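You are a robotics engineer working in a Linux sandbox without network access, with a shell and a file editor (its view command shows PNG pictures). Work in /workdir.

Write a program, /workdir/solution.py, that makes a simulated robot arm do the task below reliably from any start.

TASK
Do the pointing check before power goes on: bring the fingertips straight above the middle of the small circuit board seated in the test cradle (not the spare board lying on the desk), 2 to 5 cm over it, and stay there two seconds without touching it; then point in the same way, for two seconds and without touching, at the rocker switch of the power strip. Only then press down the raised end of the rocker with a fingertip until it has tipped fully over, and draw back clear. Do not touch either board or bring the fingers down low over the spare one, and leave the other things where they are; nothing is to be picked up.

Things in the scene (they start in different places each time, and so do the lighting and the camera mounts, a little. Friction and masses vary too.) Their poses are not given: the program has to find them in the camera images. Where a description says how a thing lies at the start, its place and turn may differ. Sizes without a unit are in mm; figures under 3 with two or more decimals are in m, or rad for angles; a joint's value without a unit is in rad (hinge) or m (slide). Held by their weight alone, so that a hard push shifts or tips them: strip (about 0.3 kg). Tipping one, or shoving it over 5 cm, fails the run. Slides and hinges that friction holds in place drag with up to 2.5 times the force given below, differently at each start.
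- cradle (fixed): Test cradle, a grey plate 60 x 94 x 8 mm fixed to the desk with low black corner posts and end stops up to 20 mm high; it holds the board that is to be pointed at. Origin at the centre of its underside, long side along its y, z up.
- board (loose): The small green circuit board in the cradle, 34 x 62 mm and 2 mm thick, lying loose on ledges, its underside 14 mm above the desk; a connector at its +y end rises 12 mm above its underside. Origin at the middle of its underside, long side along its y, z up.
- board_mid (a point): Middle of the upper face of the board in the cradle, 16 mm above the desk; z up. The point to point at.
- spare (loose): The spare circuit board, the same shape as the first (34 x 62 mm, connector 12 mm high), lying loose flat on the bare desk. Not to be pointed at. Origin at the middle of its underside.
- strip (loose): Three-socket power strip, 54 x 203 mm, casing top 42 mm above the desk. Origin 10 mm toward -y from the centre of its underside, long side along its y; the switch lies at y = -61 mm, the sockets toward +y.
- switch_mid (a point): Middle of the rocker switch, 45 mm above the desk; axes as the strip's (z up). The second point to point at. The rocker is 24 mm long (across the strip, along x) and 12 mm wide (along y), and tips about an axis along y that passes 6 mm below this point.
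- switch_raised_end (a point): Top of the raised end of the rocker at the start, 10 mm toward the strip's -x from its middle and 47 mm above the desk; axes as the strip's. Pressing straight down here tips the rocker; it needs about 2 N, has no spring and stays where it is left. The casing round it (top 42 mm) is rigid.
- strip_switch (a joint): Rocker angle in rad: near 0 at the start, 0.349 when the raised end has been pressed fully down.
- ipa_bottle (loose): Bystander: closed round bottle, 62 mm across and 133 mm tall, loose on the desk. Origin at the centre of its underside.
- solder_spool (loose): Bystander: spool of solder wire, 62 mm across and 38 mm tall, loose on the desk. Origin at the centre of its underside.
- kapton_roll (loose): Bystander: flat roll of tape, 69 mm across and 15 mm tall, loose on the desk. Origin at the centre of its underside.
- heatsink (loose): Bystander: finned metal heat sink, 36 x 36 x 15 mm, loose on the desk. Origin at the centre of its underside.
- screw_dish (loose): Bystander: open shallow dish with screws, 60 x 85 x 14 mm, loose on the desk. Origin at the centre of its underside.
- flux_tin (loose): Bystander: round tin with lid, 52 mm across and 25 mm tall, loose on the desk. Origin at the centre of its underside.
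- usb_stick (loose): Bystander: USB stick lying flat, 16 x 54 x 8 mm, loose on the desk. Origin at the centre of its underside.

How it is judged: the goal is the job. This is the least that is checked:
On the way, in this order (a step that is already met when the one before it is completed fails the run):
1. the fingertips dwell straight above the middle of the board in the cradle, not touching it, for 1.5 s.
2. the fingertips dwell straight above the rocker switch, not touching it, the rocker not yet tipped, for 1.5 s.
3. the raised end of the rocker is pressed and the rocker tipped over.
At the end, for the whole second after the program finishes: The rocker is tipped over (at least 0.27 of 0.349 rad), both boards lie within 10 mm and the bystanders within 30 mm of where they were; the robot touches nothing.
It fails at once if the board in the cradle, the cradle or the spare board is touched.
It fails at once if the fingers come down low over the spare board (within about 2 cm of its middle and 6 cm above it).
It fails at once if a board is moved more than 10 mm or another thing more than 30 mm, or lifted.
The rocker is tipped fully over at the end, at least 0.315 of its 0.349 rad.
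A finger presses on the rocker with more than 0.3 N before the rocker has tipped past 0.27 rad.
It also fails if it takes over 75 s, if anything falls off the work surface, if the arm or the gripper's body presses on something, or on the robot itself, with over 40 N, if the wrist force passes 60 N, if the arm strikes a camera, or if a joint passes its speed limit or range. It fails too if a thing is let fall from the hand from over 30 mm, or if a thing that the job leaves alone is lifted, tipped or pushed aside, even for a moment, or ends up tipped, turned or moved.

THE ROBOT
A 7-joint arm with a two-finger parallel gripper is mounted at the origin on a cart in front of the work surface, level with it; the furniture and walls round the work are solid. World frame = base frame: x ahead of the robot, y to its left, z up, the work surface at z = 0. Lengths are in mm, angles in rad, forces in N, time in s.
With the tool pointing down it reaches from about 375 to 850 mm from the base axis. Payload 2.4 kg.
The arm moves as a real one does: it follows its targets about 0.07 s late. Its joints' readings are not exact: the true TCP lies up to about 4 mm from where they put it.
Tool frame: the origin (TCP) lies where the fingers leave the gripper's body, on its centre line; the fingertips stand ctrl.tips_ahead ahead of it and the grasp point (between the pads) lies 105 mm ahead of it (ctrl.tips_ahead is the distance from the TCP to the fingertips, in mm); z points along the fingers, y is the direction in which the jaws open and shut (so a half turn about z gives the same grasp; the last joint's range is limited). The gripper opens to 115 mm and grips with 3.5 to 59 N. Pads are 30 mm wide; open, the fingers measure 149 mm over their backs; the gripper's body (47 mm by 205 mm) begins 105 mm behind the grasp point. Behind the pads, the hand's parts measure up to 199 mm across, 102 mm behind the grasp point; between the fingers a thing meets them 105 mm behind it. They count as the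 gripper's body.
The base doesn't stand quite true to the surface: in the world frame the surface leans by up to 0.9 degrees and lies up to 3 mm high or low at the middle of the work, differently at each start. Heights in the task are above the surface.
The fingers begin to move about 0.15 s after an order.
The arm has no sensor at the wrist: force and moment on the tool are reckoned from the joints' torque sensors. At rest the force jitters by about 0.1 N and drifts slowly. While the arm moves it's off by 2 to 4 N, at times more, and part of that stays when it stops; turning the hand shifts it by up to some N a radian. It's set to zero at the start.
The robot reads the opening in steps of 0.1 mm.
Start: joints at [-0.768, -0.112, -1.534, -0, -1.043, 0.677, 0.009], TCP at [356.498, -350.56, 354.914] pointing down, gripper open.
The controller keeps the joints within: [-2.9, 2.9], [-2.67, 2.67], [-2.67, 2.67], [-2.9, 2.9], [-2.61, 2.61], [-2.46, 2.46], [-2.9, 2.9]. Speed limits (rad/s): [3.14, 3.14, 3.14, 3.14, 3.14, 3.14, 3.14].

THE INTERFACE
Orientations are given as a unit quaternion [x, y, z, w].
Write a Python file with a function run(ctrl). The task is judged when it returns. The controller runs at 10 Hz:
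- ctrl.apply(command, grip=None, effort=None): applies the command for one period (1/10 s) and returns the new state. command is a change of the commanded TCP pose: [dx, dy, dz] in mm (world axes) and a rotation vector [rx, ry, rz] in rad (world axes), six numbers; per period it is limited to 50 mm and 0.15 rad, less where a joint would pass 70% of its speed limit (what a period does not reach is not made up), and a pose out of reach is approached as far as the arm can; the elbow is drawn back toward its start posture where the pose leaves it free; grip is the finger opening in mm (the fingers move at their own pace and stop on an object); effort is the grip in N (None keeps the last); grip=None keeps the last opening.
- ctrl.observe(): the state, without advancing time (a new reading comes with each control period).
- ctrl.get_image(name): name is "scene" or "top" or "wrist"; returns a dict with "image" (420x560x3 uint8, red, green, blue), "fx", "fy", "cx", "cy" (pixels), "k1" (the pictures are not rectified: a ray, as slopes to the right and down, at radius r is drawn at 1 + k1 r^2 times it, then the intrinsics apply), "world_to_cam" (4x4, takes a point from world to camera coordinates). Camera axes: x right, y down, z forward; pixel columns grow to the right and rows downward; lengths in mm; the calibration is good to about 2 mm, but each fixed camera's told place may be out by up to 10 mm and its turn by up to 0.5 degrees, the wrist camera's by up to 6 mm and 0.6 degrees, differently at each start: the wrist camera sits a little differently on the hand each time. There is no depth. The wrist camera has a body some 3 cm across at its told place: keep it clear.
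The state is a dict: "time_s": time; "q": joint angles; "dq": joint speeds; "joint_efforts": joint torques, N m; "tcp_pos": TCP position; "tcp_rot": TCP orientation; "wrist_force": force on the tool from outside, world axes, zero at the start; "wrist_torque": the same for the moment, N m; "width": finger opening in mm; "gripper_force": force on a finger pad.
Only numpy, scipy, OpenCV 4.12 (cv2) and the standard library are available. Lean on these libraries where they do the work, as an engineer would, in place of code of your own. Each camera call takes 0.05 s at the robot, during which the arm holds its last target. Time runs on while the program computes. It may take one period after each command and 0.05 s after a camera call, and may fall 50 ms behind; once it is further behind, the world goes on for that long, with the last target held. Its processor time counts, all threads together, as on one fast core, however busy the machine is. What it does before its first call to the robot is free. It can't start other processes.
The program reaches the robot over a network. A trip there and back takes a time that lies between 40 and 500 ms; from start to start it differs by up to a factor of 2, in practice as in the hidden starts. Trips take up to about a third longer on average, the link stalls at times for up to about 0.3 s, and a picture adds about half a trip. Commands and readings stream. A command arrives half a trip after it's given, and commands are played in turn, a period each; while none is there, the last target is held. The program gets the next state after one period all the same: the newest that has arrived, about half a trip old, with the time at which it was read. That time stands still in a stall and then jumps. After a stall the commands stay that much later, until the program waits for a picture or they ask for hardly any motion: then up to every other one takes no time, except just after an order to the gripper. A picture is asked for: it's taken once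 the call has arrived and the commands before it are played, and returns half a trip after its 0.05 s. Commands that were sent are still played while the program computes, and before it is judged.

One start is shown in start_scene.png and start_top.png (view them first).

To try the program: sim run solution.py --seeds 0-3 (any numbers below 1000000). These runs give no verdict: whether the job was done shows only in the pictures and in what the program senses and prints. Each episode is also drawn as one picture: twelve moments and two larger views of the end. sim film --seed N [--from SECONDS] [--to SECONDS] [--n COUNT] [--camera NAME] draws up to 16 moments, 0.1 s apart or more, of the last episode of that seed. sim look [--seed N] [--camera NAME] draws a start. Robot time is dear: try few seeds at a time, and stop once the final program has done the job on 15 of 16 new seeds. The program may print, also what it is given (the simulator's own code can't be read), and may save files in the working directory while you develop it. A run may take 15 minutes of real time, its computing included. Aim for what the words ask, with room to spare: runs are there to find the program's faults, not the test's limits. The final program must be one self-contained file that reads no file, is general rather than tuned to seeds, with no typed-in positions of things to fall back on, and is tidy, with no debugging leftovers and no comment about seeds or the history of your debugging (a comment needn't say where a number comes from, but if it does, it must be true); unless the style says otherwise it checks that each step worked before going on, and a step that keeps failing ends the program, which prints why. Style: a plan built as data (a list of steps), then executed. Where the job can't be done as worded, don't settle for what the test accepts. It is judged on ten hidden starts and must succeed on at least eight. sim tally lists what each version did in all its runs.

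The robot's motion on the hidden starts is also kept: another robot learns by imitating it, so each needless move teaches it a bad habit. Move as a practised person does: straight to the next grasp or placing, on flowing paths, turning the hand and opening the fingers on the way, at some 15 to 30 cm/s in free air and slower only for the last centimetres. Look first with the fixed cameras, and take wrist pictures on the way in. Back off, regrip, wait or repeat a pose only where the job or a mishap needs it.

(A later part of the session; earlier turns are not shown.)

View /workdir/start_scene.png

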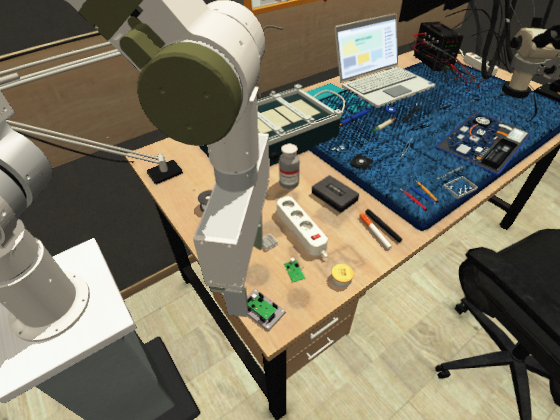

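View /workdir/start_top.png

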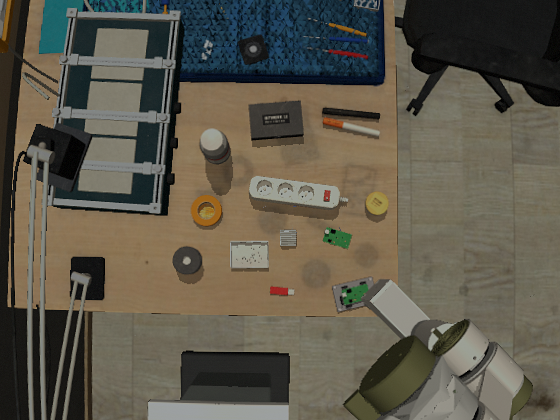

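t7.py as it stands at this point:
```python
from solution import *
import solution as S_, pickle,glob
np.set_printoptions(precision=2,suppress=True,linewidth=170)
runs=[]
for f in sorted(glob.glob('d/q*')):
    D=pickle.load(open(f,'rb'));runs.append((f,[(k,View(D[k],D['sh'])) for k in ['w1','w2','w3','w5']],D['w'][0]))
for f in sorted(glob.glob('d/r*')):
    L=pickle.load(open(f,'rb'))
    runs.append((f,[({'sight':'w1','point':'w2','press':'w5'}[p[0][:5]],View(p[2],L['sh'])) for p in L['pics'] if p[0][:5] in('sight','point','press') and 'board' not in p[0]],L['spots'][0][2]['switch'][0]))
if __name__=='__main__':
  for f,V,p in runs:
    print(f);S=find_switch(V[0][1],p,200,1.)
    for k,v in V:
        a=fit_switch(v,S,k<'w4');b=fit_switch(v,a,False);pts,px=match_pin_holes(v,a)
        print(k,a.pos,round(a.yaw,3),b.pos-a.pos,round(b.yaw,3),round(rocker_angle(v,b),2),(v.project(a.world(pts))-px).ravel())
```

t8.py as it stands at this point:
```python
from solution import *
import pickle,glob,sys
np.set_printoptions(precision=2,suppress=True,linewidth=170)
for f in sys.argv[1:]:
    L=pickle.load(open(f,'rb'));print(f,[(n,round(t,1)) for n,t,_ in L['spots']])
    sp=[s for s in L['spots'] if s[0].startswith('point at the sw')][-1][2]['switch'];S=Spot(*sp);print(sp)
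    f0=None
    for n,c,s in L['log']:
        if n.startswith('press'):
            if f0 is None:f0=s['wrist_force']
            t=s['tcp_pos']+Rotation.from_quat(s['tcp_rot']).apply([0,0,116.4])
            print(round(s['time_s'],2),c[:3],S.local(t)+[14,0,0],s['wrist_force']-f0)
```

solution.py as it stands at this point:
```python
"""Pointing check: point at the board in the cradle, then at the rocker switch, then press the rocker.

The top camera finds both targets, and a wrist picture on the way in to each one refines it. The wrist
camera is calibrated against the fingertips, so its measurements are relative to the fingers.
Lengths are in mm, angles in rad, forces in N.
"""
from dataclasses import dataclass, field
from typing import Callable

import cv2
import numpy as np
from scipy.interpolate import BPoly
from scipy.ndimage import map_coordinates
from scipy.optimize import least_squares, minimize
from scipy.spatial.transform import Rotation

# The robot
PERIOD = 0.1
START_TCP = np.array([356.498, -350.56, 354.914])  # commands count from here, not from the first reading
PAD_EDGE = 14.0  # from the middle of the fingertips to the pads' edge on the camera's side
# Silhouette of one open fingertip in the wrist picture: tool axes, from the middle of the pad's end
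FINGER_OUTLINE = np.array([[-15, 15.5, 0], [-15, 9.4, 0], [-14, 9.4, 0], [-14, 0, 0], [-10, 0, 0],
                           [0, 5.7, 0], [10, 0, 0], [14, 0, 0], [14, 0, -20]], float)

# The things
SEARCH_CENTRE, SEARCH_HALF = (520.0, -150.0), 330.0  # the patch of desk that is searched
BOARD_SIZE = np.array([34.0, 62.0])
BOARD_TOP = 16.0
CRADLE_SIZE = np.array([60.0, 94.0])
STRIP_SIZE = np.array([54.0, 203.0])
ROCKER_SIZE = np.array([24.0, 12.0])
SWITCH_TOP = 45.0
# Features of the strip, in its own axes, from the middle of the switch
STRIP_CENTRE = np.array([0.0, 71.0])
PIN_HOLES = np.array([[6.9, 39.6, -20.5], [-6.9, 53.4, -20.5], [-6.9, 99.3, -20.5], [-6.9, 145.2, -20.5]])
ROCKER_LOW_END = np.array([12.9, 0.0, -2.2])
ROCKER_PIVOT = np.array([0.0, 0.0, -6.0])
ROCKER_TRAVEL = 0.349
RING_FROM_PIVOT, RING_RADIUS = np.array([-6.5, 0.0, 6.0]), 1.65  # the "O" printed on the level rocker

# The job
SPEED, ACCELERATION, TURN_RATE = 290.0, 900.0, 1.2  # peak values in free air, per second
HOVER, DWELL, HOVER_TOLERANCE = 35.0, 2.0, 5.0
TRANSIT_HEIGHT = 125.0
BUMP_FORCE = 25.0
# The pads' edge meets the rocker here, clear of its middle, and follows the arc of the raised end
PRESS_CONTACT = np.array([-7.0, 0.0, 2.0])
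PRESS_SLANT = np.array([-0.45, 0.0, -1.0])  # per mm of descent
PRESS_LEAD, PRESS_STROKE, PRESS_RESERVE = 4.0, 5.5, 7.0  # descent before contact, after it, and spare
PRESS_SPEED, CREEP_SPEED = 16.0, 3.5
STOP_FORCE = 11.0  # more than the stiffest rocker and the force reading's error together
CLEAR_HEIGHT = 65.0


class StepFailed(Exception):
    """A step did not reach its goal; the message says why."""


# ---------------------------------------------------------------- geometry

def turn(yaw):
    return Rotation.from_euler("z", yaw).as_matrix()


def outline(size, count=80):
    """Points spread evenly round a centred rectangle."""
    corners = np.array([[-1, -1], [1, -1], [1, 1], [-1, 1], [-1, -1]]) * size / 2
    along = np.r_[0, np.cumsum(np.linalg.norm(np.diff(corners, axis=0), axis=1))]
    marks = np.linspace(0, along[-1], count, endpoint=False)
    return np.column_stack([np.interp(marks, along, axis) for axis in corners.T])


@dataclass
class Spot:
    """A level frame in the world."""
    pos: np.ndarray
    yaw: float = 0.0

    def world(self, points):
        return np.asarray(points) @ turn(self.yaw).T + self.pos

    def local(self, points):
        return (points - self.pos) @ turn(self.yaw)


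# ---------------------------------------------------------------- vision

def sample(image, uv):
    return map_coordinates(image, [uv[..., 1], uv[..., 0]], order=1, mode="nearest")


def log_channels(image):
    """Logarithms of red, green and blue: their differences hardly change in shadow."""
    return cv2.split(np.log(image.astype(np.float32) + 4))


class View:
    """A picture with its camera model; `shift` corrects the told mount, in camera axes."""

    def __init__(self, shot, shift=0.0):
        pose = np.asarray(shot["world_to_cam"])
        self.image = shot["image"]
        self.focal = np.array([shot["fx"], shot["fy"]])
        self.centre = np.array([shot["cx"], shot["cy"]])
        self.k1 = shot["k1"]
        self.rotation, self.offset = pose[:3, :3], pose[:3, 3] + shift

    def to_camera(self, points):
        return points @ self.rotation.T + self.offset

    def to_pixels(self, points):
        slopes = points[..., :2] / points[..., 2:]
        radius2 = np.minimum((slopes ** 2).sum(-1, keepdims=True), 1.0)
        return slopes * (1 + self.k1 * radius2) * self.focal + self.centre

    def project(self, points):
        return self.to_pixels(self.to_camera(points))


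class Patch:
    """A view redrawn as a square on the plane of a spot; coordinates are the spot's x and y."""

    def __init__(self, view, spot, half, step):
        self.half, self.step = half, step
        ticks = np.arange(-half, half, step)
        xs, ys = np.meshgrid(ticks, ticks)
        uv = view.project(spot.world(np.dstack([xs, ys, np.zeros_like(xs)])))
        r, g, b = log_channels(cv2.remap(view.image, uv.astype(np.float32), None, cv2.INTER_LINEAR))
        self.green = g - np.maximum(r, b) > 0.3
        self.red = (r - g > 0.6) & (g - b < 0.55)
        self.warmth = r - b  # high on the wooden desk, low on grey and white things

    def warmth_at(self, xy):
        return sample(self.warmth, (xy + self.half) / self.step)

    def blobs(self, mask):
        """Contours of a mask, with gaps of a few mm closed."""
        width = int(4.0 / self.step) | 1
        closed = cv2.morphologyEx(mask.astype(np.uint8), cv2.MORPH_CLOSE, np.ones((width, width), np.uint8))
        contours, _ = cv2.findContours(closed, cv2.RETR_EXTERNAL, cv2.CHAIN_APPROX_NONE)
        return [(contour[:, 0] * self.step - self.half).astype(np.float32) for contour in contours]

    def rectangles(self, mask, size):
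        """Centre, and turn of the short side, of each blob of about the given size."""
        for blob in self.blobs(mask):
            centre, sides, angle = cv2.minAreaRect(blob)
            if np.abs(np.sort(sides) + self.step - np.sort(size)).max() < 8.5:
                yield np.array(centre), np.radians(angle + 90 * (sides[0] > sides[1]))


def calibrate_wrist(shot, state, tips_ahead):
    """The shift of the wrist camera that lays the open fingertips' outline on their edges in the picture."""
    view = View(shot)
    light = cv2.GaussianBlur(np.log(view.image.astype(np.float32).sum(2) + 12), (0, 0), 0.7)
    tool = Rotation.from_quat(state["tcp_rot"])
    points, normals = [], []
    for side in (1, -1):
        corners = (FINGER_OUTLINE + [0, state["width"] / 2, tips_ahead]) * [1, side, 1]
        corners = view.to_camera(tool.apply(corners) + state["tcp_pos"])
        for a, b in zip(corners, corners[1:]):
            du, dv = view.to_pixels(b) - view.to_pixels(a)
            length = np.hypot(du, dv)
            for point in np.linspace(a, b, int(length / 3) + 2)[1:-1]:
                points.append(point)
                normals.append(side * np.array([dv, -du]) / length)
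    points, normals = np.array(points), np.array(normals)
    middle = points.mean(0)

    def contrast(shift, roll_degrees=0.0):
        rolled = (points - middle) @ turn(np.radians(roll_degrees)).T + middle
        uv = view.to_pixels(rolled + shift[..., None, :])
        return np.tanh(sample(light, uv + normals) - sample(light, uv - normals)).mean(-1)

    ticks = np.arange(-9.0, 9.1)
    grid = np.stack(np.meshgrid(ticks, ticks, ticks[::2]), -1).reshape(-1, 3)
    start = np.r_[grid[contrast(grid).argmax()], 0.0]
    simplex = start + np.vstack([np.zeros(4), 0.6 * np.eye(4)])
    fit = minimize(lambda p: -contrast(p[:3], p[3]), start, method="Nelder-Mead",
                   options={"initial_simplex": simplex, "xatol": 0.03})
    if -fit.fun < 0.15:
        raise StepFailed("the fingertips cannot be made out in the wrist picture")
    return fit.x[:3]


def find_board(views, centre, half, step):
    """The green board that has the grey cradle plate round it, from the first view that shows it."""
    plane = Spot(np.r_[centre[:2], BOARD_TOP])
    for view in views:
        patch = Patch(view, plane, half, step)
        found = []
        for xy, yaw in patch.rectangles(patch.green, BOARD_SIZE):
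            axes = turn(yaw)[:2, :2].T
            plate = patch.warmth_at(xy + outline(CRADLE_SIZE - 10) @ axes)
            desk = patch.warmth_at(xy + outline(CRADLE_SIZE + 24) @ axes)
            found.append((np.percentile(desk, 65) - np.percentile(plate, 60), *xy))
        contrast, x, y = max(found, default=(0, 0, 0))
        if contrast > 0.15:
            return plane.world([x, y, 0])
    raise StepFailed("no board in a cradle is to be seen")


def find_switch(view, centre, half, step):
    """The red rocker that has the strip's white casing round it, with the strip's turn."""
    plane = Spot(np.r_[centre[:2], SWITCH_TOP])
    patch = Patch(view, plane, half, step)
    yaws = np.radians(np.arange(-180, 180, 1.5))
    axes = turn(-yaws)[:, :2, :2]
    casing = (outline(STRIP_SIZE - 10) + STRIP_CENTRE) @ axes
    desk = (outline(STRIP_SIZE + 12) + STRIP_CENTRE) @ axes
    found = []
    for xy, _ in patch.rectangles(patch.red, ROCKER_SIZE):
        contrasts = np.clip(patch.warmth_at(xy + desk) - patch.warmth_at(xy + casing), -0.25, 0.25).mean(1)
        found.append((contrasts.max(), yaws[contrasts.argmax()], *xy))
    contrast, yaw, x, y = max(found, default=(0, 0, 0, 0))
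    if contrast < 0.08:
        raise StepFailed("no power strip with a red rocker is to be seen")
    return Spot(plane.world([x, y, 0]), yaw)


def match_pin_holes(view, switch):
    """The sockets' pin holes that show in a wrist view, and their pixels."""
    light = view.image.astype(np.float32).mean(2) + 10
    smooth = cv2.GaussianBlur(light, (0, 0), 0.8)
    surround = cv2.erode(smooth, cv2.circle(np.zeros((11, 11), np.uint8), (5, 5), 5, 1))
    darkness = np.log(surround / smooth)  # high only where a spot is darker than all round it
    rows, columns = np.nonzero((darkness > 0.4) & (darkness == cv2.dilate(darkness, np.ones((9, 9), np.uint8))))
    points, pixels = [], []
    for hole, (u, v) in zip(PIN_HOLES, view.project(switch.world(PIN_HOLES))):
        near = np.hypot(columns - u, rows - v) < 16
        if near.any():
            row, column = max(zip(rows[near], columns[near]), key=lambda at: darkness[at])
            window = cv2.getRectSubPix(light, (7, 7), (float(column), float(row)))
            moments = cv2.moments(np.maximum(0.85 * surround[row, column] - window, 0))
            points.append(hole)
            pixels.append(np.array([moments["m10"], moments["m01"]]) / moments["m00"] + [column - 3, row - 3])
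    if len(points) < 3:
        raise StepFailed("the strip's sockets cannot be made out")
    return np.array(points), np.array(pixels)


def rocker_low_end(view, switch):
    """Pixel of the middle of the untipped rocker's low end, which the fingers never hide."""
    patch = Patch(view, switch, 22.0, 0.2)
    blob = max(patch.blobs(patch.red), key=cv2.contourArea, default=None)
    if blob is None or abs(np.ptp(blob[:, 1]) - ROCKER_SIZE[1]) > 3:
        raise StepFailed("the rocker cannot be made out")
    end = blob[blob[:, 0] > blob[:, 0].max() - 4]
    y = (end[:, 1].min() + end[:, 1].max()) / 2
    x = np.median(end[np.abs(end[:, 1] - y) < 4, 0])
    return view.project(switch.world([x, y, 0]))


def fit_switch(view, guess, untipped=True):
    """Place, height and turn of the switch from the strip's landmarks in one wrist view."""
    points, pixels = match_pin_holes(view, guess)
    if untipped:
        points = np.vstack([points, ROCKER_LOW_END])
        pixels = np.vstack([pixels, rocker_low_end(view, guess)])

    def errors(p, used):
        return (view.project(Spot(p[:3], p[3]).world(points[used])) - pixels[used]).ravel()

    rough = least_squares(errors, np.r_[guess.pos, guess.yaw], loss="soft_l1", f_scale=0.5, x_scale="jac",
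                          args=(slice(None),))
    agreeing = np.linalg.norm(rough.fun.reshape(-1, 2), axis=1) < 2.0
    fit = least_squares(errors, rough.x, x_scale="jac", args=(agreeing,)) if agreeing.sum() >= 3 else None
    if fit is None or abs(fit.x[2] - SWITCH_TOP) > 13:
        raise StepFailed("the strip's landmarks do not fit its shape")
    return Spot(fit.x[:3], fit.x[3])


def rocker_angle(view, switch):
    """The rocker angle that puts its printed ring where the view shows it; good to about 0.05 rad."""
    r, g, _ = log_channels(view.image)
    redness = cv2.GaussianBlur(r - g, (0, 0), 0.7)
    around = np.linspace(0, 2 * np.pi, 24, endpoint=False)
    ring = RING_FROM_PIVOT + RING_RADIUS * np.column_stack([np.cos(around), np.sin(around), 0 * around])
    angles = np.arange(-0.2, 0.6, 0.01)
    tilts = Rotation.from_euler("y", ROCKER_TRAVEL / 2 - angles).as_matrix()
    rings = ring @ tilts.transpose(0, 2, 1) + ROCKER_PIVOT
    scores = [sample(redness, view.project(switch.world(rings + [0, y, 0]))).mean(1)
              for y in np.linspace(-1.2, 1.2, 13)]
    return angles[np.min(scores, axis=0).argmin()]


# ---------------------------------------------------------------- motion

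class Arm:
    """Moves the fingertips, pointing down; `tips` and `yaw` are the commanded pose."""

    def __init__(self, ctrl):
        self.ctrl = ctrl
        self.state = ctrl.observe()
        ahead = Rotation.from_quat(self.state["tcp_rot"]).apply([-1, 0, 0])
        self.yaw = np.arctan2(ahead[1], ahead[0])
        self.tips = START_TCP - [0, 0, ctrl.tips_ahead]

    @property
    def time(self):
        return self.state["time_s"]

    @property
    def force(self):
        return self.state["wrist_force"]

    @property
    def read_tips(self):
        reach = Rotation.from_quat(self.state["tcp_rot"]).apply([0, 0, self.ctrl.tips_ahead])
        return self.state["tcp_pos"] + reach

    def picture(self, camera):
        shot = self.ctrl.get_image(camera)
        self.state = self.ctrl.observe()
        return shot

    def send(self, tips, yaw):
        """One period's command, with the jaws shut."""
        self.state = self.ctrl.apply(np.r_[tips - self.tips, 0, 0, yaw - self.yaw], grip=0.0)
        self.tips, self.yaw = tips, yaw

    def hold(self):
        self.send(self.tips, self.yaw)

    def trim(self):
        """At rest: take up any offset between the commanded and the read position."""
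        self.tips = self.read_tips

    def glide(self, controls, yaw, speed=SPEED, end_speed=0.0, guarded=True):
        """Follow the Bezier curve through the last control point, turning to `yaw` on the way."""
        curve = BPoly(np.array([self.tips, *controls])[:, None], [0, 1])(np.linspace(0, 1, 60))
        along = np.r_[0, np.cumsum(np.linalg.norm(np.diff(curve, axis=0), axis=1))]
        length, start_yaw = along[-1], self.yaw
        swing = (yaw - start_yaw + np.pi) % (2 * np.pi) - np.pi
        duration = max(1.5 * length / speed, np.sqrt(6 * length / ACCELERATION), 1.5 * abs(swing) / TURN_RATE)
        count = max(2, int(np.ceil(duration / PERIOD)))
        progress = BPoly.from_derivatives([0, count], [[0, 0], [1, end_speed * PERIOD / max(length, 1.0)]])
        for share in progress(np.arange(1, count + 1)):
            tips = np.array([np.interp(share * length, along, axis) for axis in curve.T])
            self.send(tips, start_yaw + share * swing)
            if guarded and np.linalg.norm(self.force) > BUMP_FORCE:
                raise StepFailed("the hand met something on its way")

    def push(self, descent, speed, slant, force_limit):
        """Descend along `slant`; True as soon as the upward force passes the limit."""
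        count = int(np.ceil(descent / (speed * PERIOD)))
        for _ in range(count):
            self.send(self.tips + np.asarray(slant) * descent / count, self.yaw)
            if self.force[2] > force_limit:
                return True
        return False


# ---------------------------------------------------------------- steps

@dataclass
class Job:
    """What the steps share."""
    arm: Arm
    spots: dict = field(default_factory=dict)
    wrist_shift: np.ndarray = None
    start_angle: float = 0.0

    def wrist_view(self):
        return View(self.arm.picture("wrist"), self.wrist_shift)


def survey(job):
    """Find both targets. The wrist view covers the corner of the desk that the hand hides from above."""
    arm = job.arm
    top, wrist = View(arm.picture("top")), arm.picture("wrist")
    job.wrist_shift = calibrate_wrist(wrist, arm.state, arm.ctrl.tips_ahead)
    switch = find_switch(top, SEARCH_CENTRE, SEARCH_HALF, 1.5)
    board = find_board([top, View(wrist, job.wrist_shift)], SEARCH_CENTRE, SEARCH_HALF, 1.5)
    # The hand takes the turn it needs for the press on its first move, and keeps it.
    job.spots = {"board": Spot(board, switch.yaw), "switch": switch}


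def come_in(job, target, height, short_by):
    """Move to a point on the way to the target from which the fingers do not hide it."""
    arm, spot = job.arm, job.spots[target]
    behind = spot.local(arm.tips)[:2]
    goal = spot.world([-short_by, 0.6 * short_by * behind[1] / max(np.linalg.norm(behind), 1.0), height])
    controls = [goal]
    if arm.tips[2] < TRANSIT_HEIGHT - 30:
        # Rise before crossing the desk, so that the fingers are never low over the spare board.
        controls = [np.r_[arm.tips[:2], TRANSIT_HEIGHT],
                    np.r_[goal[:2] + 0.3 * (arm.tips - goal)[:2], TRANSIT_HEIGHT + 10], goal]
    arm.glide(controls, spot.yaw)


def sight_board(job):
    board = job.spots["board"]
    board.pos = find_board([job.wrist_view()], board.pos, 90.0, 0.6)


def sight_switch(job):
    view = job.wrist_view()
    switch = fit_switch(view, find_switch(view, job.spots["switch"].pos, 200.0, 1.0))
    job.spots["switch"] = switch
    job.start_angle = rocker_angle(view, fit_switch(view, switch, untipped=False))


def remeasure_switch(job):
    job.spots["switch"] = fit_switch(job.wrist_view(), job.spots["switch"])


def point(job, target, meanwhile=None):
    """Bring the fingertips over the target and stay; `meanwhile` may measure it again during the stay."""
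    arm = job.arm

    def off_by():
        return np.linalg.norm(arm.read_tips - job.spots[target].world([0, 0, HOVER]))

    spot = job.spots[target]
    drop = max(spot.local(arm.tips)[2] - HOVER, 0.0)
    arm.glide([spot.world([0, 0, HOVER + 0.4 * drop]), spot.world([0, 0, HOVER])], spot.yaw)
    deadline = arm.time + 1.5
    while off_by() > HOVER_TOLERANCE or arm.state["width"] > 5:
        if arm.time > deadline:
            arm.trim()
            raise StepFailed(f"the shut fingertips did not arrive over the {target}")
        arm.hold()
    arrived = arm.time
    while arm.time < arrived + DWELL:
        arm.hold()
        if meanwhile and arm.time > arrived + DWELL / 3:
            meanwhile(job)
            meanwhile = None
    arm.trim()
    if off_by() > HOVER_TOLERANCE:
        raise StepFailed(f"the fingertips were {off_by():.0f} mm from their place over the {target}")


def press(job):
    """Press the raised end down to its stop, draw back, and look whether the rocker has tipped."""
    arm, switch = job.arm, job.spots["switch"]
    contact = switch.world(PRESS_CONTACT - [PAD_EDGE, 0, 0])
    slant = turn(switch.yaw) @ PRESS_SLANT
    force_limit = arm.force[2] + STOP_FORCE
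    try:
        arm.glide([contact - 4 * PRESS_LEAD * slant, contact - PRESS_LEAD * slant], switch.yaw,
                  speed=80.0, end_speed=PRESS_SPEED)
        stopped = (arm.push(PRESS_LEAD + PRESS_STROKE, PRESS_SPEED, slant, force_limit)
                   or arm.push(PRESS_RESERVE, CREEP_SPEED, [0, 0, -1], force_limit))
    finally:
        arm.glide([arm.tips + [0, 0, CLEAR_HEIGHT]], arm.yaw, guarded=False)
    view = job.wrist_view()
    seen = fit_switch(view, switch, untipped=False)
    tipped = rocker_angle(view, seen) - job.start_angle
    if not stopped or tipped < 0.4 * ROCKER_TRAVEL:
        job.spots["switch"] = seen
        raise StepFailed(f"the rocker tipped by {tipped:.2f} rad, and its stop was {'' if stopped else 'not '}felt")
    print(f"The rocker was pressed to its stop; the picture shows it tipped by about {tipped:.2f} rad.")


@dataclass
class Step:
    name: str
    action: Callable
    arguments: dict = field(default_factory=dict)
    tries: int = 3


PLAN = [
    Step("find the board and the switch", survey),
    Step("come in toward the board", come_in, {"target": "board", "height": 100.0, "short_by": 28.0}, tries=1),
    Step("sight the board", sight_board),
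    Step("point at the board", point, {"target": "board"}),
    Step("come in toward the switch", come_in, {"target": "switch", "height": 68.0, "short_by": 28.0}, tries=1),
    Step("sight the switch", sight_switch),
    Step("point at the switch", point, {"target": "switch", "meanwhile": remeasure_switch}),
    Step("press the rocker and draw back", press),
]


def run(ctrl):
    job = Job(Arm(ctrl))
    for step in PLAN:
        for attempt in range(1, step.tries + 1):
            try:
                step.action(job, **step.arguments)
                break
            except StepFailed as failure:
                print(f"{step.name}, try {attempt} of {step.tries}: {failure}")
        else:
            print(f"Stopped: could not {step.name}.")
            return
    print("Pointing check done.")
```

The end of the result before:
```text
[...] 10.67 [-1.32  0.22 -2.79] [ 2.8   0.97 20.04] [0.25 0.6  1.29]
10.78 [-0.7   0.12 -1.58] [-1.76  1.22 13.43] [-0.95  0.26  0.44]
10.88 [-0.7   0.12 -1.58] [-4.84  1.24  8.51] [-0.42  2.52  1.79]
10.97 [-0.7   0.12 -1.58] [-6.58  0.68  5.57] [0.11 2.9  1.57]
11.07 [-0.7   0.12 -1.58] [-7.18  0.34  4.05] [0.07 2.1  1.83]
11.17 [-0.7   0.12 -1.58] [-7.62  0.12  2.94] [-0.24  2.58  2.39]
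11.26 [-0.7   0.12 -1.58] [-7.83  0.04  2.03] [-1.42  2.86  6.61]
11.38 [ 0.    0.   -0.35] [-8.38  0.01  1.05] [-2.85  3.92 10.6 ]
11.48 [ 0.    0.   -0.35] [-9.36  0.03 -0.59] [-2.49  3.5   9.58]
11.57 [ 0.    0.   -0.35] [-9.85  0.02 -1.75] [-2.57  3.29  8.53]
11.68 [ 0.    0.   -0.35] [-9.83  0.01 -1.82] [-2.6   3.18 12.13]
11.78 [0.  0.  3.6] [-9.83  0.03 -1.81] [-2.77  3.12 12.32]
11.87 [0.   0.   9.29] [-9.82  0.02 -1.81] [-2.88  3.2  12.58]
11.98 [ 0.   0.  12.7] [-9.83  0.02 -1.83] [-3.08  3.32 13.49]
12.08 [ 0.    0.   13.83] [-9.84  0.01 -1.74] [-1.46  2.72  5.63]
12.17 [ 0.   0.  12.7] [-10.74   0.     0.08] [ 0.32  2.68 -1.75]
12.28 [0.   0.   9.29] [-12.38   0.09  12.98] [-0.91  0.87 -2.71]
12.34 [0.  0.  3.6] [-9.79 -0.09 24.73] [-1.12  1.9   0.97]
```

```bash
cd /workdir; cat > t9.py <<'E'
from t7 import *
truth={'600':42.45,'545':42.3,'581':41.4,'663':43.6}
obs=[]
for i,(f,V,p) in enumerate(runs):
    S=find_switch(V[0][1],p,200,1.);n=0
    for k,v in V:
        if k=='w5' or (n>=2 and 'r9' in f):continue
        n+=1
        a=fit_switch(v,S);pts,px=match_pin_holes(v,a)
        obs.append((i,k,v,a,np.vstack([px,rocker_low_end(v,a)]),truth.get(f[-7:-4])))
def model(m):
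    d=m[0];return np.array([[d,m[1]-d,m[4]],[-d,m[1]+d,m[4]],[-d,m[2]+d,m[4]],[-d,m[3]+d,m[4]],[12.9,0,-2.2]])
def proj(v,M,p,t): return v.project(Spot(p[:3],p[3]).world(Rotation.from_rotvec([t[0],t[1],0]).apply(M)))
def res(x):
    M=model(x[:5]);T=x[5:5+2*len(runs)].reshape(-1,2);P=x[5+2*len(runs):].reshape(-1,4);r=[T.ravel()/.009,[(x[4]+20.5)/1.5]]
    for (i,k,v,a,px,z),p in zip(obs,P):
        r.append((proj(v,M,p,T[i])-px).ravel()/.2)
        if z:r.append([(p[2]-z)/.7])
    return np.concatenate(r)
x=least_squares(res,np.r_[6.72,46.3,92.4,138.6,-20.5,np.zeros(2*len(runs)),np.concatenate([np.r_[o[3].pos,o[3].yaw] for o in obs])],x_scale='jac')
print(x.x[:5],np.degrees(x.x[5:5+2*len(runs)]),np.std(x.fun));M=model(x.x[:5])
for i,k,v,a,px,z in obs:
    o=[]
    for use,tilt in (([0,1,2,3,4],0),([0,1,2,4],0),([0,1,4],0),([0,1,2,3,4],1)):
        r=least_squares(lambda p:np.r_[(proj(v,M,p,[p[4]*tilt,0])-px)[use].ravel()/.2,p[4]/.009],np.r_[a.pos,a.yaw,0],x_scale='jac');o.append(r.x[2]-(z or 42))
    print(i,k,z,np.array(o))
E
python3 t9.py
```

```text
[  6.81  46.43  92.92 139.51 -21.56] [ 0.78 -0.5  -0.31 -0.17  0.72 -1.38  0.47 -0.24 -0.24 -0.22 -0.01  0.18] 0.5996752287521285
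0 w1 42.45 [ 1.48  1.05  0.43 -0.11]
0 w2 42.45 [2.69 2.34 1.66 1.39]
0 w3 42.45 [2.46 1.86 1.29 0.02]
1 w1 42.3 [-1.9  -1.41 -1.65 -1.52]
1 w2 42.3 [-0.94 -0.76 -0.08 -0.58]
1 w3 42.3 [-0.82 -0.66 -0.8  -0.88]
2 w1 None [-2.6  -3.3  -4.06 -4.97]
2 w1 None [-2.52 -3.42 -3.83 -5.1 ]
3 w1 None [-1.77 -2.25 -1.76 -3.1 ]
3 w1 None [-1.12 -1.23 -0.51 -2.09]
4 w1 43.6 [-1.11 -0.99 -0.81 -1.7 ]
4 w2 43.6 [-0.69 -0.37 -0.7   0.19]
5 w1 41.4 [-0.17 -0.38 -0.59 -0.8 ]
5 w2 41.4 [0.16 0.37 0.95 0.87]
```

```bash
cd /workdir; python3 - <<'E'
s=open('solution.py').read()
old=s[s.index("PIN_HOLES = "):s.index("ROCKER_LOW_END =")]
s=s.replace(old,"PIN_HOLES = np.array([[6.8, 39.6, -21.5], [-6.8, 53.2, -21.5], [-6.8, 99.7, -21.5], [-6.8, 146.3, -21.5]])\n")
old=s[s.index("    def errors(p, used):"):s.index("def rocker_angle")]
new='''    def misses(p):
        leaning = Rotation.from_euler("x", p[4]).apply(points)
        return view.project(Spot(p[:3], p[3]).world(leaning)) - pixels

    def fit(used, loss):
        """Unknowns: x, y, z, yaw, and the strip's slight lean along its length as the camera sees it."""
        return least_squares(lambda p: np.r_[misses(p)[used].ravel() / PIXEL_NOISE, p[4] / TYPICAL_LEAN],
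                             np.r_[guess.pos, guess.yaw, 0.0], loss=loss, x_scale="jac", ftol=1e-4).x

    agreeing = np.linalg.norm(misses(fit(slice(None), "soft_l1")), axis=1) < 2.0
    pose = fit(agreeing, "linear")
    if agreeing.sum() < 3 or abs(pose[2] - SWITCH_TOP) > 13:
        raise StepFailed("the strip's landmarks do not fit its shape")
    return Spot(pose[:3], pose[3])


'''
s=s.replace(old,new).replace("\n# The job\n","PIXEL_NOISE, TYPICAL_LEAN = 0.2, 0.009\n\n# The job\n")
open('solution.py','w').write(s)
E
python3 t7.py; cat > t10.py <<'E'
from t7 import *
rows=[]
for f,V,p in runs:
    if V[-1][0]!='w5':continue
    S=find_switch(V[0][1],p,200,1.);r=[]
    for k,v in (V[0],V[-1]):
        a=fit_switch(v,S,False)
        xs,ys=np.meshgrid(np.arange(-16,16,.05),np.arange(-8,8,.05))
        im=cv2.remap(v.image,v.project(a.world(np.dstack([xs,ys,0*xs]))).astype(np.float32),None,cv2.INTER_CUBIC)
        eye=a.local(-v.rotation.T@v.offset)
        R,G,B=log_channels(im);w=np.clip(0.9-(R-G),0,None)
        c=[(w*m*xs).sum()/(w*m).sum() for m in [(abs(ys)<1)&(xs>3)&(xs<10)|False,(abs(ys)<2.6)&(xs<-3)&(xs>-10)]]
        print(f,k,'tan',round(eye[0]/eye[2],3),np.array(c))
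        im[:,::40]=im[:,::40]//2+np.array([0,100,100],np.uint8);r.append(im)
    rows.append(np.vstack(r))
cv2.imwrite('m.png',np.vstack([np.hstack(rows[:2]),np.hstack(rows[2:4])])[...,::-1])
E
python3 t10.py
```

View /workdir/m.png

```text
d/q1258_600.pkl
w1 [ 598.95 -326.15   42.57] -0.195 [ 0.3  -0.06  0.6 ] -0.192 0.04 [ 0.45 -0.03  0.32  0.17  0.74 -0.15  1.16 -0.55]
w2 [ 599.51 -326.64   43.96] -0.19 [ 0.26 -0.12  0.52] -0.189 -0.09 [ 0.23 -0.19  0.32  0.07  0.68 -0.36  1.02 -0.68]
w3 [ 598.92 -326.67   41.93] -0.195 [ 0.59 -0.37  1.82] -0.192 0.01 [ 0.56 -0.12  0.91 -0.18  1.71 -0.92  2.88 -1.35]
w5 [ 601.7  -327.06   43.39] -0.173 [ 0. -0.  0.] -0.173 0.28 [ 0.4  -0.21  0.29  0.03  0.51 -0.27  1.07 -0.35]
d/q1277_545.pkl
w1 [ 543.35 -174.11   40.88] 0.105 [0.07 0.05 0.06] 0.106 0.01 [-0.19  0.08 -0.08  0.15 -0.08  0.1  -0.57  0.11]
w2 [ 543.56 -173.97   42.1 ] 0.107 [-0.44  0.16 -0.91] 0.105 -0.2 [-0.19 -0.04  0.14 -0.04 -0.37  0.19 -0.53  0.36]
w3 [ 543.61 -174.12   41.82] 0.106 [-0.03  0.12 -0.34] 0.106 0.02 [-0.07 -0.03  0.08  0.2  -0.01  0.18 -0.39 -0.01]
w5 [ 545.89 -174.14   40.59] 0.124 [-0.  0. -0.] 0.124 0.28 [ 0.01 -0.07  0.02  0.12  0.09 -0.12  0.06  0.01]
d/r92176803_641.pkl
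w1 [ 638.17 -269.62   37.35] 0.024 [ 0.72 -0.03  1.51] 0.03 0.1 [ 0.6   0.3   0.57  0.23  1.01 -0.27  1.66 -0.83]
w1 [ 638.22 -269.64   37.29] 0.025 [ 0.64 -0.05  1.37] 0.03 0.11 [ 0.53  0.19  0.69  0.1   0.97 -0.15  1.8  -0.93]
w1 [ 638.19 -269.57   37.11] 0.026 [ 0.7  -0.1   1.59] 0.031 0.12 [ 0.51  0.23  0.58  0.23  0.99 -0.41  1.76 -0.78]
d/r92176814_652.pkl
w1 [ 642.66 -177.87   39.12] -0.175 [ 0.19 -0.02  0.01] -0.173 0.01 [ 0.25  0.08  0.43  0.11  0.23 -0.32  0.81 -0.41]
w1 [ 642.85 -178.16   39.92] -0.173 [ 0.05  0.16 -0.32] -0.172 0.01 [ 0.4  -0.05  0.41  0.09  0.29 -0.3   0.64 -0.31]
w1 [ 642.81 -178.17   39.72] -0.173 [ 0.06  0.06 -0.2 ] -0.172 0.01 [ 0.35 -0.04  0.32  0.09  0.28 -0.27  0.75 -0.28]
d/r92176881_663.pkl
w1 [ 663.3  -150.87   41.63] -0.169 [ 0.29 -0.03  0.59] -0.166 0.0 [ 0.15  0.17  0.3   0.16  0.34 -0.13  0.4  -0.24]
w2 [ 663.82 -151.52   44.22] -0.164 [-0.1   0.09 -0.34] -0.164 -0.09 [-0.37  0.13 -0.19  0.2  -0.47  0.26 -1.09  0.51]
w5 [ 663.48 -151.21   42.56] -0.167 [ 0. -0.  0.] -0.167 0.26 [-0.13  0.09 -0.06  0.04 -0.18 -0.07 -0.31  0.19]
d/r92176898_581.pkl
w1 [ 580.48 -129.49   40.69] 0.178 [ 0.11 -0.04  0.37] 0.178 -0.02 [-0.01 -0.04  0.14  0.    0.21  0.09  0.35 -0.23]
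w2 [ 580.93 -129.58   42.05] 0.181 [-0.32  0.03 -0.6 ] 0.179 0.59 [-0.14 -0.05 -0.1  -0.06 -0.35  0.29 -0.56  0.3 ]
w2 [ 580.97 -129.6    42.18] 0.181 [-0.32  0.01 -0.55] 0.179 0.5 [-0.32 -0.06 -0.06 -0.   -0.42  0.26 -0.72  0.41]
w2 [ 580.83 -129.63   41.63] 0.18 [-0.27 -0.01 -0.41] 0.179 0.59 [-0.2  -0.23  0.12  0.05 -0.05  0.06 -0.17  0.11]
w5 [ 581.05 -129.72   42.17] 0.181 [-0. -0. -0.] 0.181 0.21 [-0.16 -0.08 -0.01  0.17  0.02  0.   -0.24  0.06]
d/q1258_600.pkl w1 tan 0.197 [ 7.81 -5.73]
d/q1258_600.pkl w5 tan 0.177 [ 6.32 -6.8 ]
d/q1277_545.pkl w1 tan 0.178 [ 8.2 -5.6]
d/q1277_545.pkl w5 tan 0.167 [ 6.51 -6.87]
d/r92176881_663.pkl w1 tan 0.152 [ 7.73 -5.58]
d/r92176881_663.pkl w5 tan 0.206 [ 6.47 -6.72]
d/r92176898_581.pkl w1 tan 0.179 [ 7.26 -5.75]
d/r92176898_581.pkl w5 tan 0.23 [ 6.53 -6.48]
```

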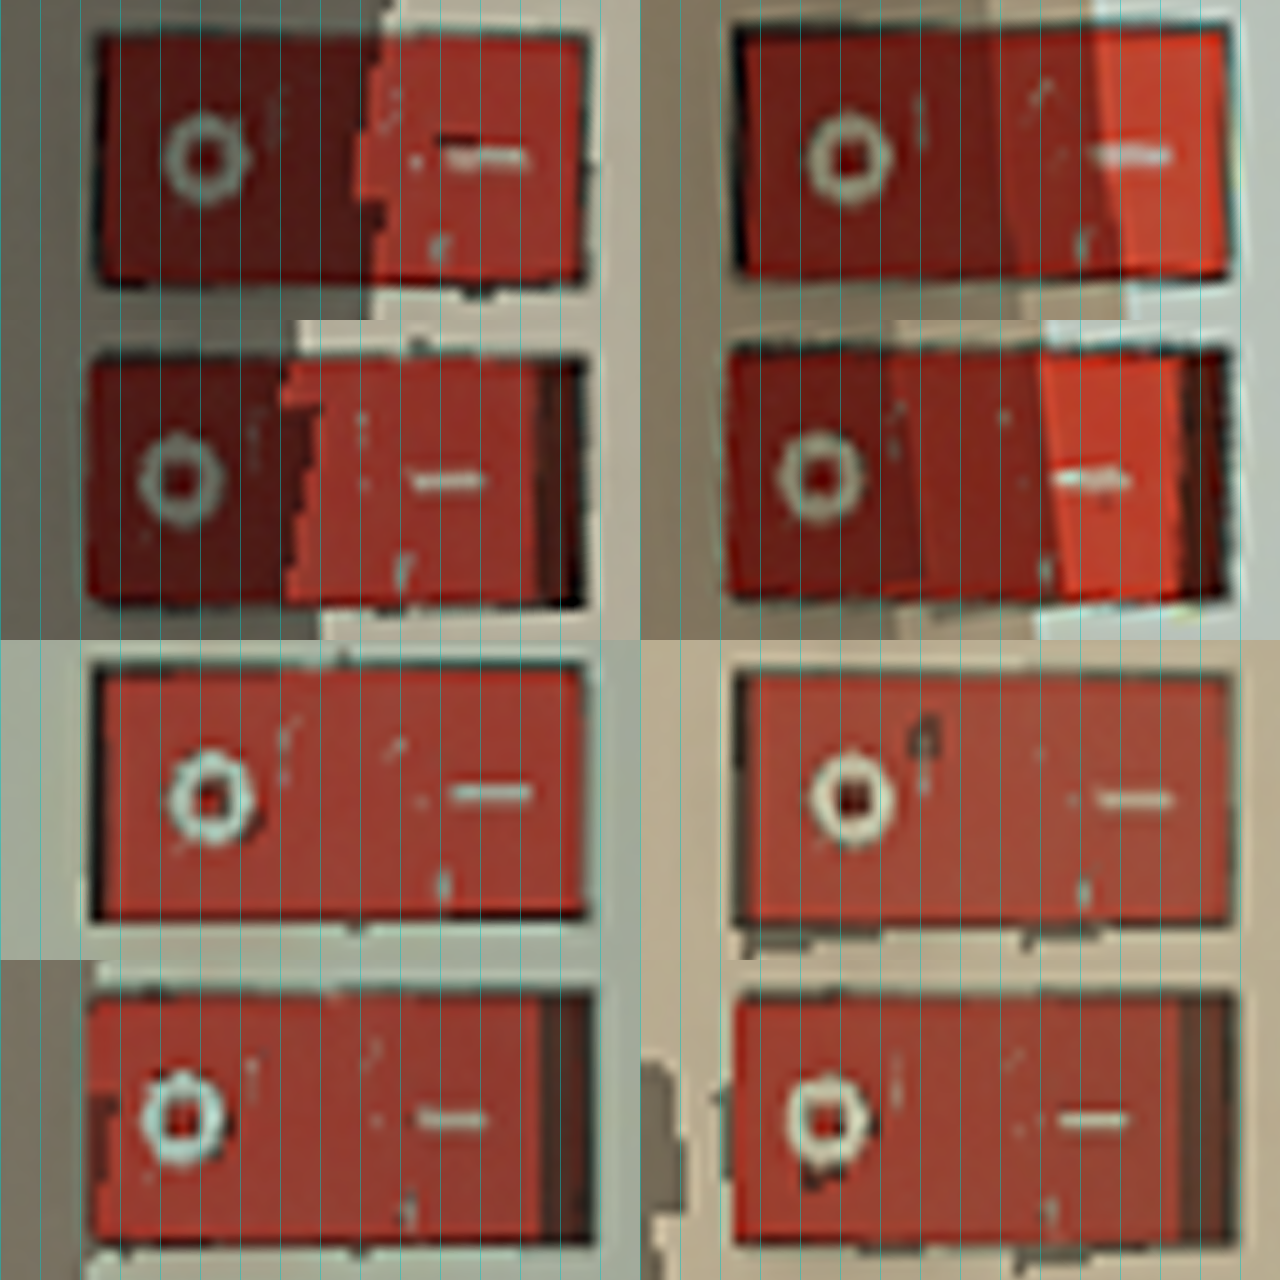

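```bash
cd /workdir; python3 - <<'E'
s=open('solution.py').read()
old=s[s.index("    def push("):s.index("# ---------------------------------------------------------------- steps")]
new='''    def push(self, descent, speed, slant, free_force):
        """Descend along `slant`; True as soon as the fingertips are held up by something solid."""
        count = int(np.ceil(descent / (speed * PERIOD)))
        heights = []
        for _ in range(count):
            self.send(self.tips + slant * descent / count, self.yaw)
            heights.append((self.time, self.read_tips[2]))
            earlier = [height for time, height in heights if time < self.time - 1.5 * PERIOD]
            stalled = bool(earlier) and earlier[-1] - self.read_tips[2] < STALL_TRAVEL
            if self.force[2] - free_force > (STOP_FORCE if stalled else MOST_FORCE):
                return True
        return False


'''
s=s.replace(old,new)
s=s.replace('''STOP_FORCE = 11.0  # more than the stiffest rocker and the force reading's error together
''','''STOP_FORCE, STALL_TRAVEL = 11.0, 0.2  # the rocker is on its stop when this force moves it no further
MOST_FORCE = 18.0
''')
s=s.replace("force_limit = arm.force[2] + STOP_FORCE","free_force = arm.force[2]").replace("slant, force_limit)","slant, free_force)").replace("[0, 0, -1], force_limit)","slant, free_force)")
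open('solution.py','w').write(s)
E
cat > side.txt <<'E'

def side_look(job):
    arm=job.arm;S=job.spots['switch'];ctrl=arm.ctrl;ax=turn(S.yaw)[:,0]
    tcp=arm.tips+[0,0,116.4];goal=S.world([-25,0,55])+[0,0,116.4];n=20;pts=[]
    for i in range(1,n+1):
        pts.append(S.pos+Rotation.from_rotvec(ax*0.75*i/n).apply(tcp+(goal-tcp)*i/n-S.pos))
    p=tcp
    for q in pts: ctrl.apply(np.r_[q-p,ax*0.75/n]);p=q
    for i in range(5):ctrl.apply([0]*6)
    arm.picture('wrist')
PLAN.append(Step('side',side_look))
E
cat solution.py side.txt wrap.txt > dev.py; sim run dev.py --seeds 2-3
```

```text
seed 2: ran (16.22 s, 0.06 s of it while the program computed)
  peaks (forces smoothed over 0.04 s; joint_speed as a share of its limit): {'wrist_N': 14.8, 'joint_speed': 0.15}
  printed:
    The rocker was pressed to its stop; the picture shows it tipped by about 0.30 rad.
    Pointing check done.
    d/r92179028_643.pkl
seed 3: ran (15.64 s, 0.07 s of it while the program computed)
  peaks (forces smoothed over 0.04 s; joint_speed as a share of its limit): {'wrist_N': 16.75, 'joint_speed': 0.24}
  printed:
    The rocker was pressed to its stop; the picture shows it tipped by about 0.33 rad.
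    Pointing check done.
    d/r92179017_638.pkl
seed 2 drawn, picture: /workdir/pics/film_9_2.png
seed 3 drawn, picture: /workdir/pics/film_9_3.png
2 run
```

```bash
cd /workdir; cat > t11.py <<'E'
from solution import *
import pickle,glob
r=[]
for f in ['d/r92179028_643.pkl','d/r92179017_638.pkl']:
    L=pickle.load(open(f,'rb'));v=View(L['pics'][-1][2],L['sh']);a=Spot(*L['spots'][-1][2]['switch'])
    xs,zs=np.meshgrid(np.arange(-20,20,.04),np.arange(16,-10,-.04))
    im=cv2.remap(v.image,v.project(a.world(np.dstack([xs,0*xs-6,zs]))).astype(np.float32),None,cv2.INTER_CUBIC)
    r.append(cv2.convertScaleAbs(im,alpha=1.4));print(a.local(-v.rotation.T@v.offset))
cv2.imwrite('m.png',np.vstack(r)[...,::-1])
E
python3 t11.py; python3 t8.py d/r92179028_643.pkl d/r92179017_638.pkl
```

View /workdir/m.png

```text
[  56.85735123 -168.71270445  182.56699296]
[  52.05618341 -167.72887498  178.95435074]
d/r92179028_643.pkl [('find the board and the switch', 0.4), ('come in toward the board', 1.7), ('sight the board', 1.9), ('point at the board', 4.8), ('come in toward the switch', 5.9), ('sight the switch', 6.2), ('point at the switch', 8.9), ('press the rocker and draw back', 12.1), ('side', 14.9)]
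(array([ 643.22, -177.96,   41.13]), np.float64(-0.16977268124068792))
9.05 [-1.06  0.17 -1.22] [13.46  0.12 32.96] [0. 0. 0.]
9.17 [-2.71  0.44 -3.23] [13.41  0.1  32.92] [-0.24 -0.4   0.02]
9.26 [-3.63  0.59 -4.6 ] [13.52  0.07 32.51] [ 0.08 -0.51 -0.19]
9.36 [-3.84  0.63 -5.33] [10.97  0.34 29.57] [1.11 0.02 2.09]
9.46 [-3.39  0.56 -5.34] [ 6.53  0.75 24.52] [ 0.72 -1.85  2.3 ]
9.57 [-2.46  0.41 -4.5 ] [ 2.18  1.18 18.67] [-0.93 -2.18  1.86]
9.62 [-1.28  0.22 -2.7 ] [ 0.3   1.37 15.97] [-0.01 -0.69  2.19]
9.76 [-0.7   0.12 -1.58] [-3.87  1.75  9.47] [ 1.02 -0.38  1.53]
9.87 [-0.7   0.12 -1.58] [-5.09  1.41  7.88] [0.13 0.01 0.41]
9.97 [-0.7   0.12 -1.58] [-4.63  0.68  7.14] [ 0.34 -1.3  -0.06]
10.07 [-0.7   0.12 -1.58] [-7.13  0.46  4.17] [ 0.71 -0.46 -0.07]
10.17 [-0.7   0.12 -1.58] [-7.02  0.13  2.84] [ 1.06 -0.85 -0.34]
10.26 [-0.7   0.12 -1.58] [-7.23  0.01  1.54] [ 0.61 -1.22  1.42]
10.37 [-0.16  0.03 -0.35] [-7.44 -0.01  0.95] [-0.02 -0.82  4.44]
10.46 [-0.16  0.03 -0.35] [-8.24 -0.02 -0.3 ] [-0.34 -0.4   6.16]
10.57 [-0.16  0.03 -0.35] [-9.14  0.02 -2.07] [-0.82 -1.14  5.74]
10.67 [-0.16  0.03 -0.35] [-9.12 -0.03 -2.29] [-0.51 -0.51  7.79]
10.77 [-0.16  0.03 -0.35] [-9.11 -0.04 -2.35] [-0.64 -0.46  9.37]
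10.86 [-0.16  0.03 -0.35] [-9.11 -0.03 -2.36] [-0.81 -0.39  9.46]
10.94 [-0.16  0.03 -0.35] [-9.11 -0.03 -2.38] [-0.82 -0.61 10.14]
11.06 [-0.16  0.03 -0.35] [-9.08 -0.02 -2.37] [-0.96 -0.67 11.43]
11.17 [0.  0.  3.6] [-9.08 -0.03 -2.4 ] [-1.14 -0.5  12.81]
11.26 [0.   0.   9.29] [-9.08 -0.04 -2.43] [-1.3  -0.45 14.06]
11.35 [ 0.   0.  12.7] [-9.12 -0.05 -2.44] [-1.34 -0.5  14.42]
11.45 [ 0.   -0.   13.83] [-9.1  -0.03 -2.22] [-0.14 -1.33  4.22]
11.55 [ 0.   0.  12.7] [-11.64   0.12   0.67] [ 0.26 -1.67 -3.15]
11.66 [ 0.   -0.    9.29] [-12.49   0.27  14.83] [ 0.39 -1.29 -3.03]
11.76 [0.  0.  3.6] [-9.35 -0.35 32.23] [ 2.18 -0.47 -0.55]
d/r92179017_638.pkl [('find the board and the switch', 0.5), ('come in toward the board', 1.6), ('sight the board', 1.9), ('point at the board', 4.8), ('come in toward the switch', 5.9), ('sight the switch', 6.2), ('point at the switch', 8.9), ('press the rocker and draw back', 11.5), ('side', 14.3)]
(array([ 638.1 , -269.86,   37.32]), np.float64(0.024862891393946235))
9.01 [-1.09 -0.06 -1.39] [14.04  0.45 35.6 ] [0. 0. 0.]
9.09 [-2.79 -0.16 -3.65] [14.02  0.46 35.59] [-0.14  0.1   0.  ]
9.2 [-3.77 -0.2  -5.16] [14.01  0.43 34.91] [-0.74  0.08  0.88]
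9.31 [-4.02 -0.2  -5.9 ] [11.88  1.35 31.5 ] [0.   1.22 2.03]
9.41 [-3.6  -0.16 -5.83] [ 7.62  1.38 26.25] [0.7  0.39 0.8 ]
9.5 [-2.63 -0.1  -4.84] [ 3.5   0.79 20.84] [1.14 0.45 3.34]
9.6 [-1.35 -0.04 -2.83] [-0.74  0.46 14.89] [0.58 1.29 2.54]
9.71 [-0.71 -0.02 -1.58] [-4.45  0.31  9.26] [0.47 0.59 3.09]
9.81 [-0.71 -0.02 -1.58] [-6.47  0.38  5.87] [0.88 1.05 2.12]
9.9 [-0.71 -0.02 -1.58] [-6.98  0.29  4.54] [0.48 0.86 2.67]
10.01 [-0.71 -0.02 -1.58] [-7.05  0.18  3.72] [-0.4   2.11  6.78]
10.11 [-0.71 -0.02 -1.58] [-6.92 -0.19  2.84] [-0.59  2.68  7.91]
10.21 [-0.71 -0.02 -1.58] [-7.67 -0.23  1.22] [-0.96  1.84  8.63]
10.3 [-0.16 -0.   -0.35] [-8.06 -0.27  0.1 ] [-1.29  1.55 11.98]
10.39 [-0.16 -0.   -0.35] [-8.03 -0.29 -0.01] [-2.12  2.2  14.99]
10.51 [-0.16 -0.   -0.35] [-8.01 -0.31 -0.02] [-2.83  2.63 16.86]
10.58 [0.  0.  3.6] [-8.   -0.31 -0.04] [-2.91  2.96 17.54]
10.7 [-0.    0.    9.29] [-8.01 -0.32 -0.06] [-3.11  3.02 18.63]
10.81 [ 0.   0.  12.7] [-8.01 -0.31  0.1 ] [-1.69  2.15  9.58]
10.91 [ 0.    0.   13.83] [-9.7   0.06  2.  ] [0.15 0.94 0.24]
11.01 [ 0.   0.  12.7] [-12.45   1.1   13.15] [ 0.3   0.71 -2.83]
11.08 [0.   0.   9.29] [-9.68 -0.15 26.49] [ 0.79  1.38 -1.19]
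11.18 [0.  0.  3.6] [-8.38 -0.81 42.53] [0.29 1.28 0.29]
```

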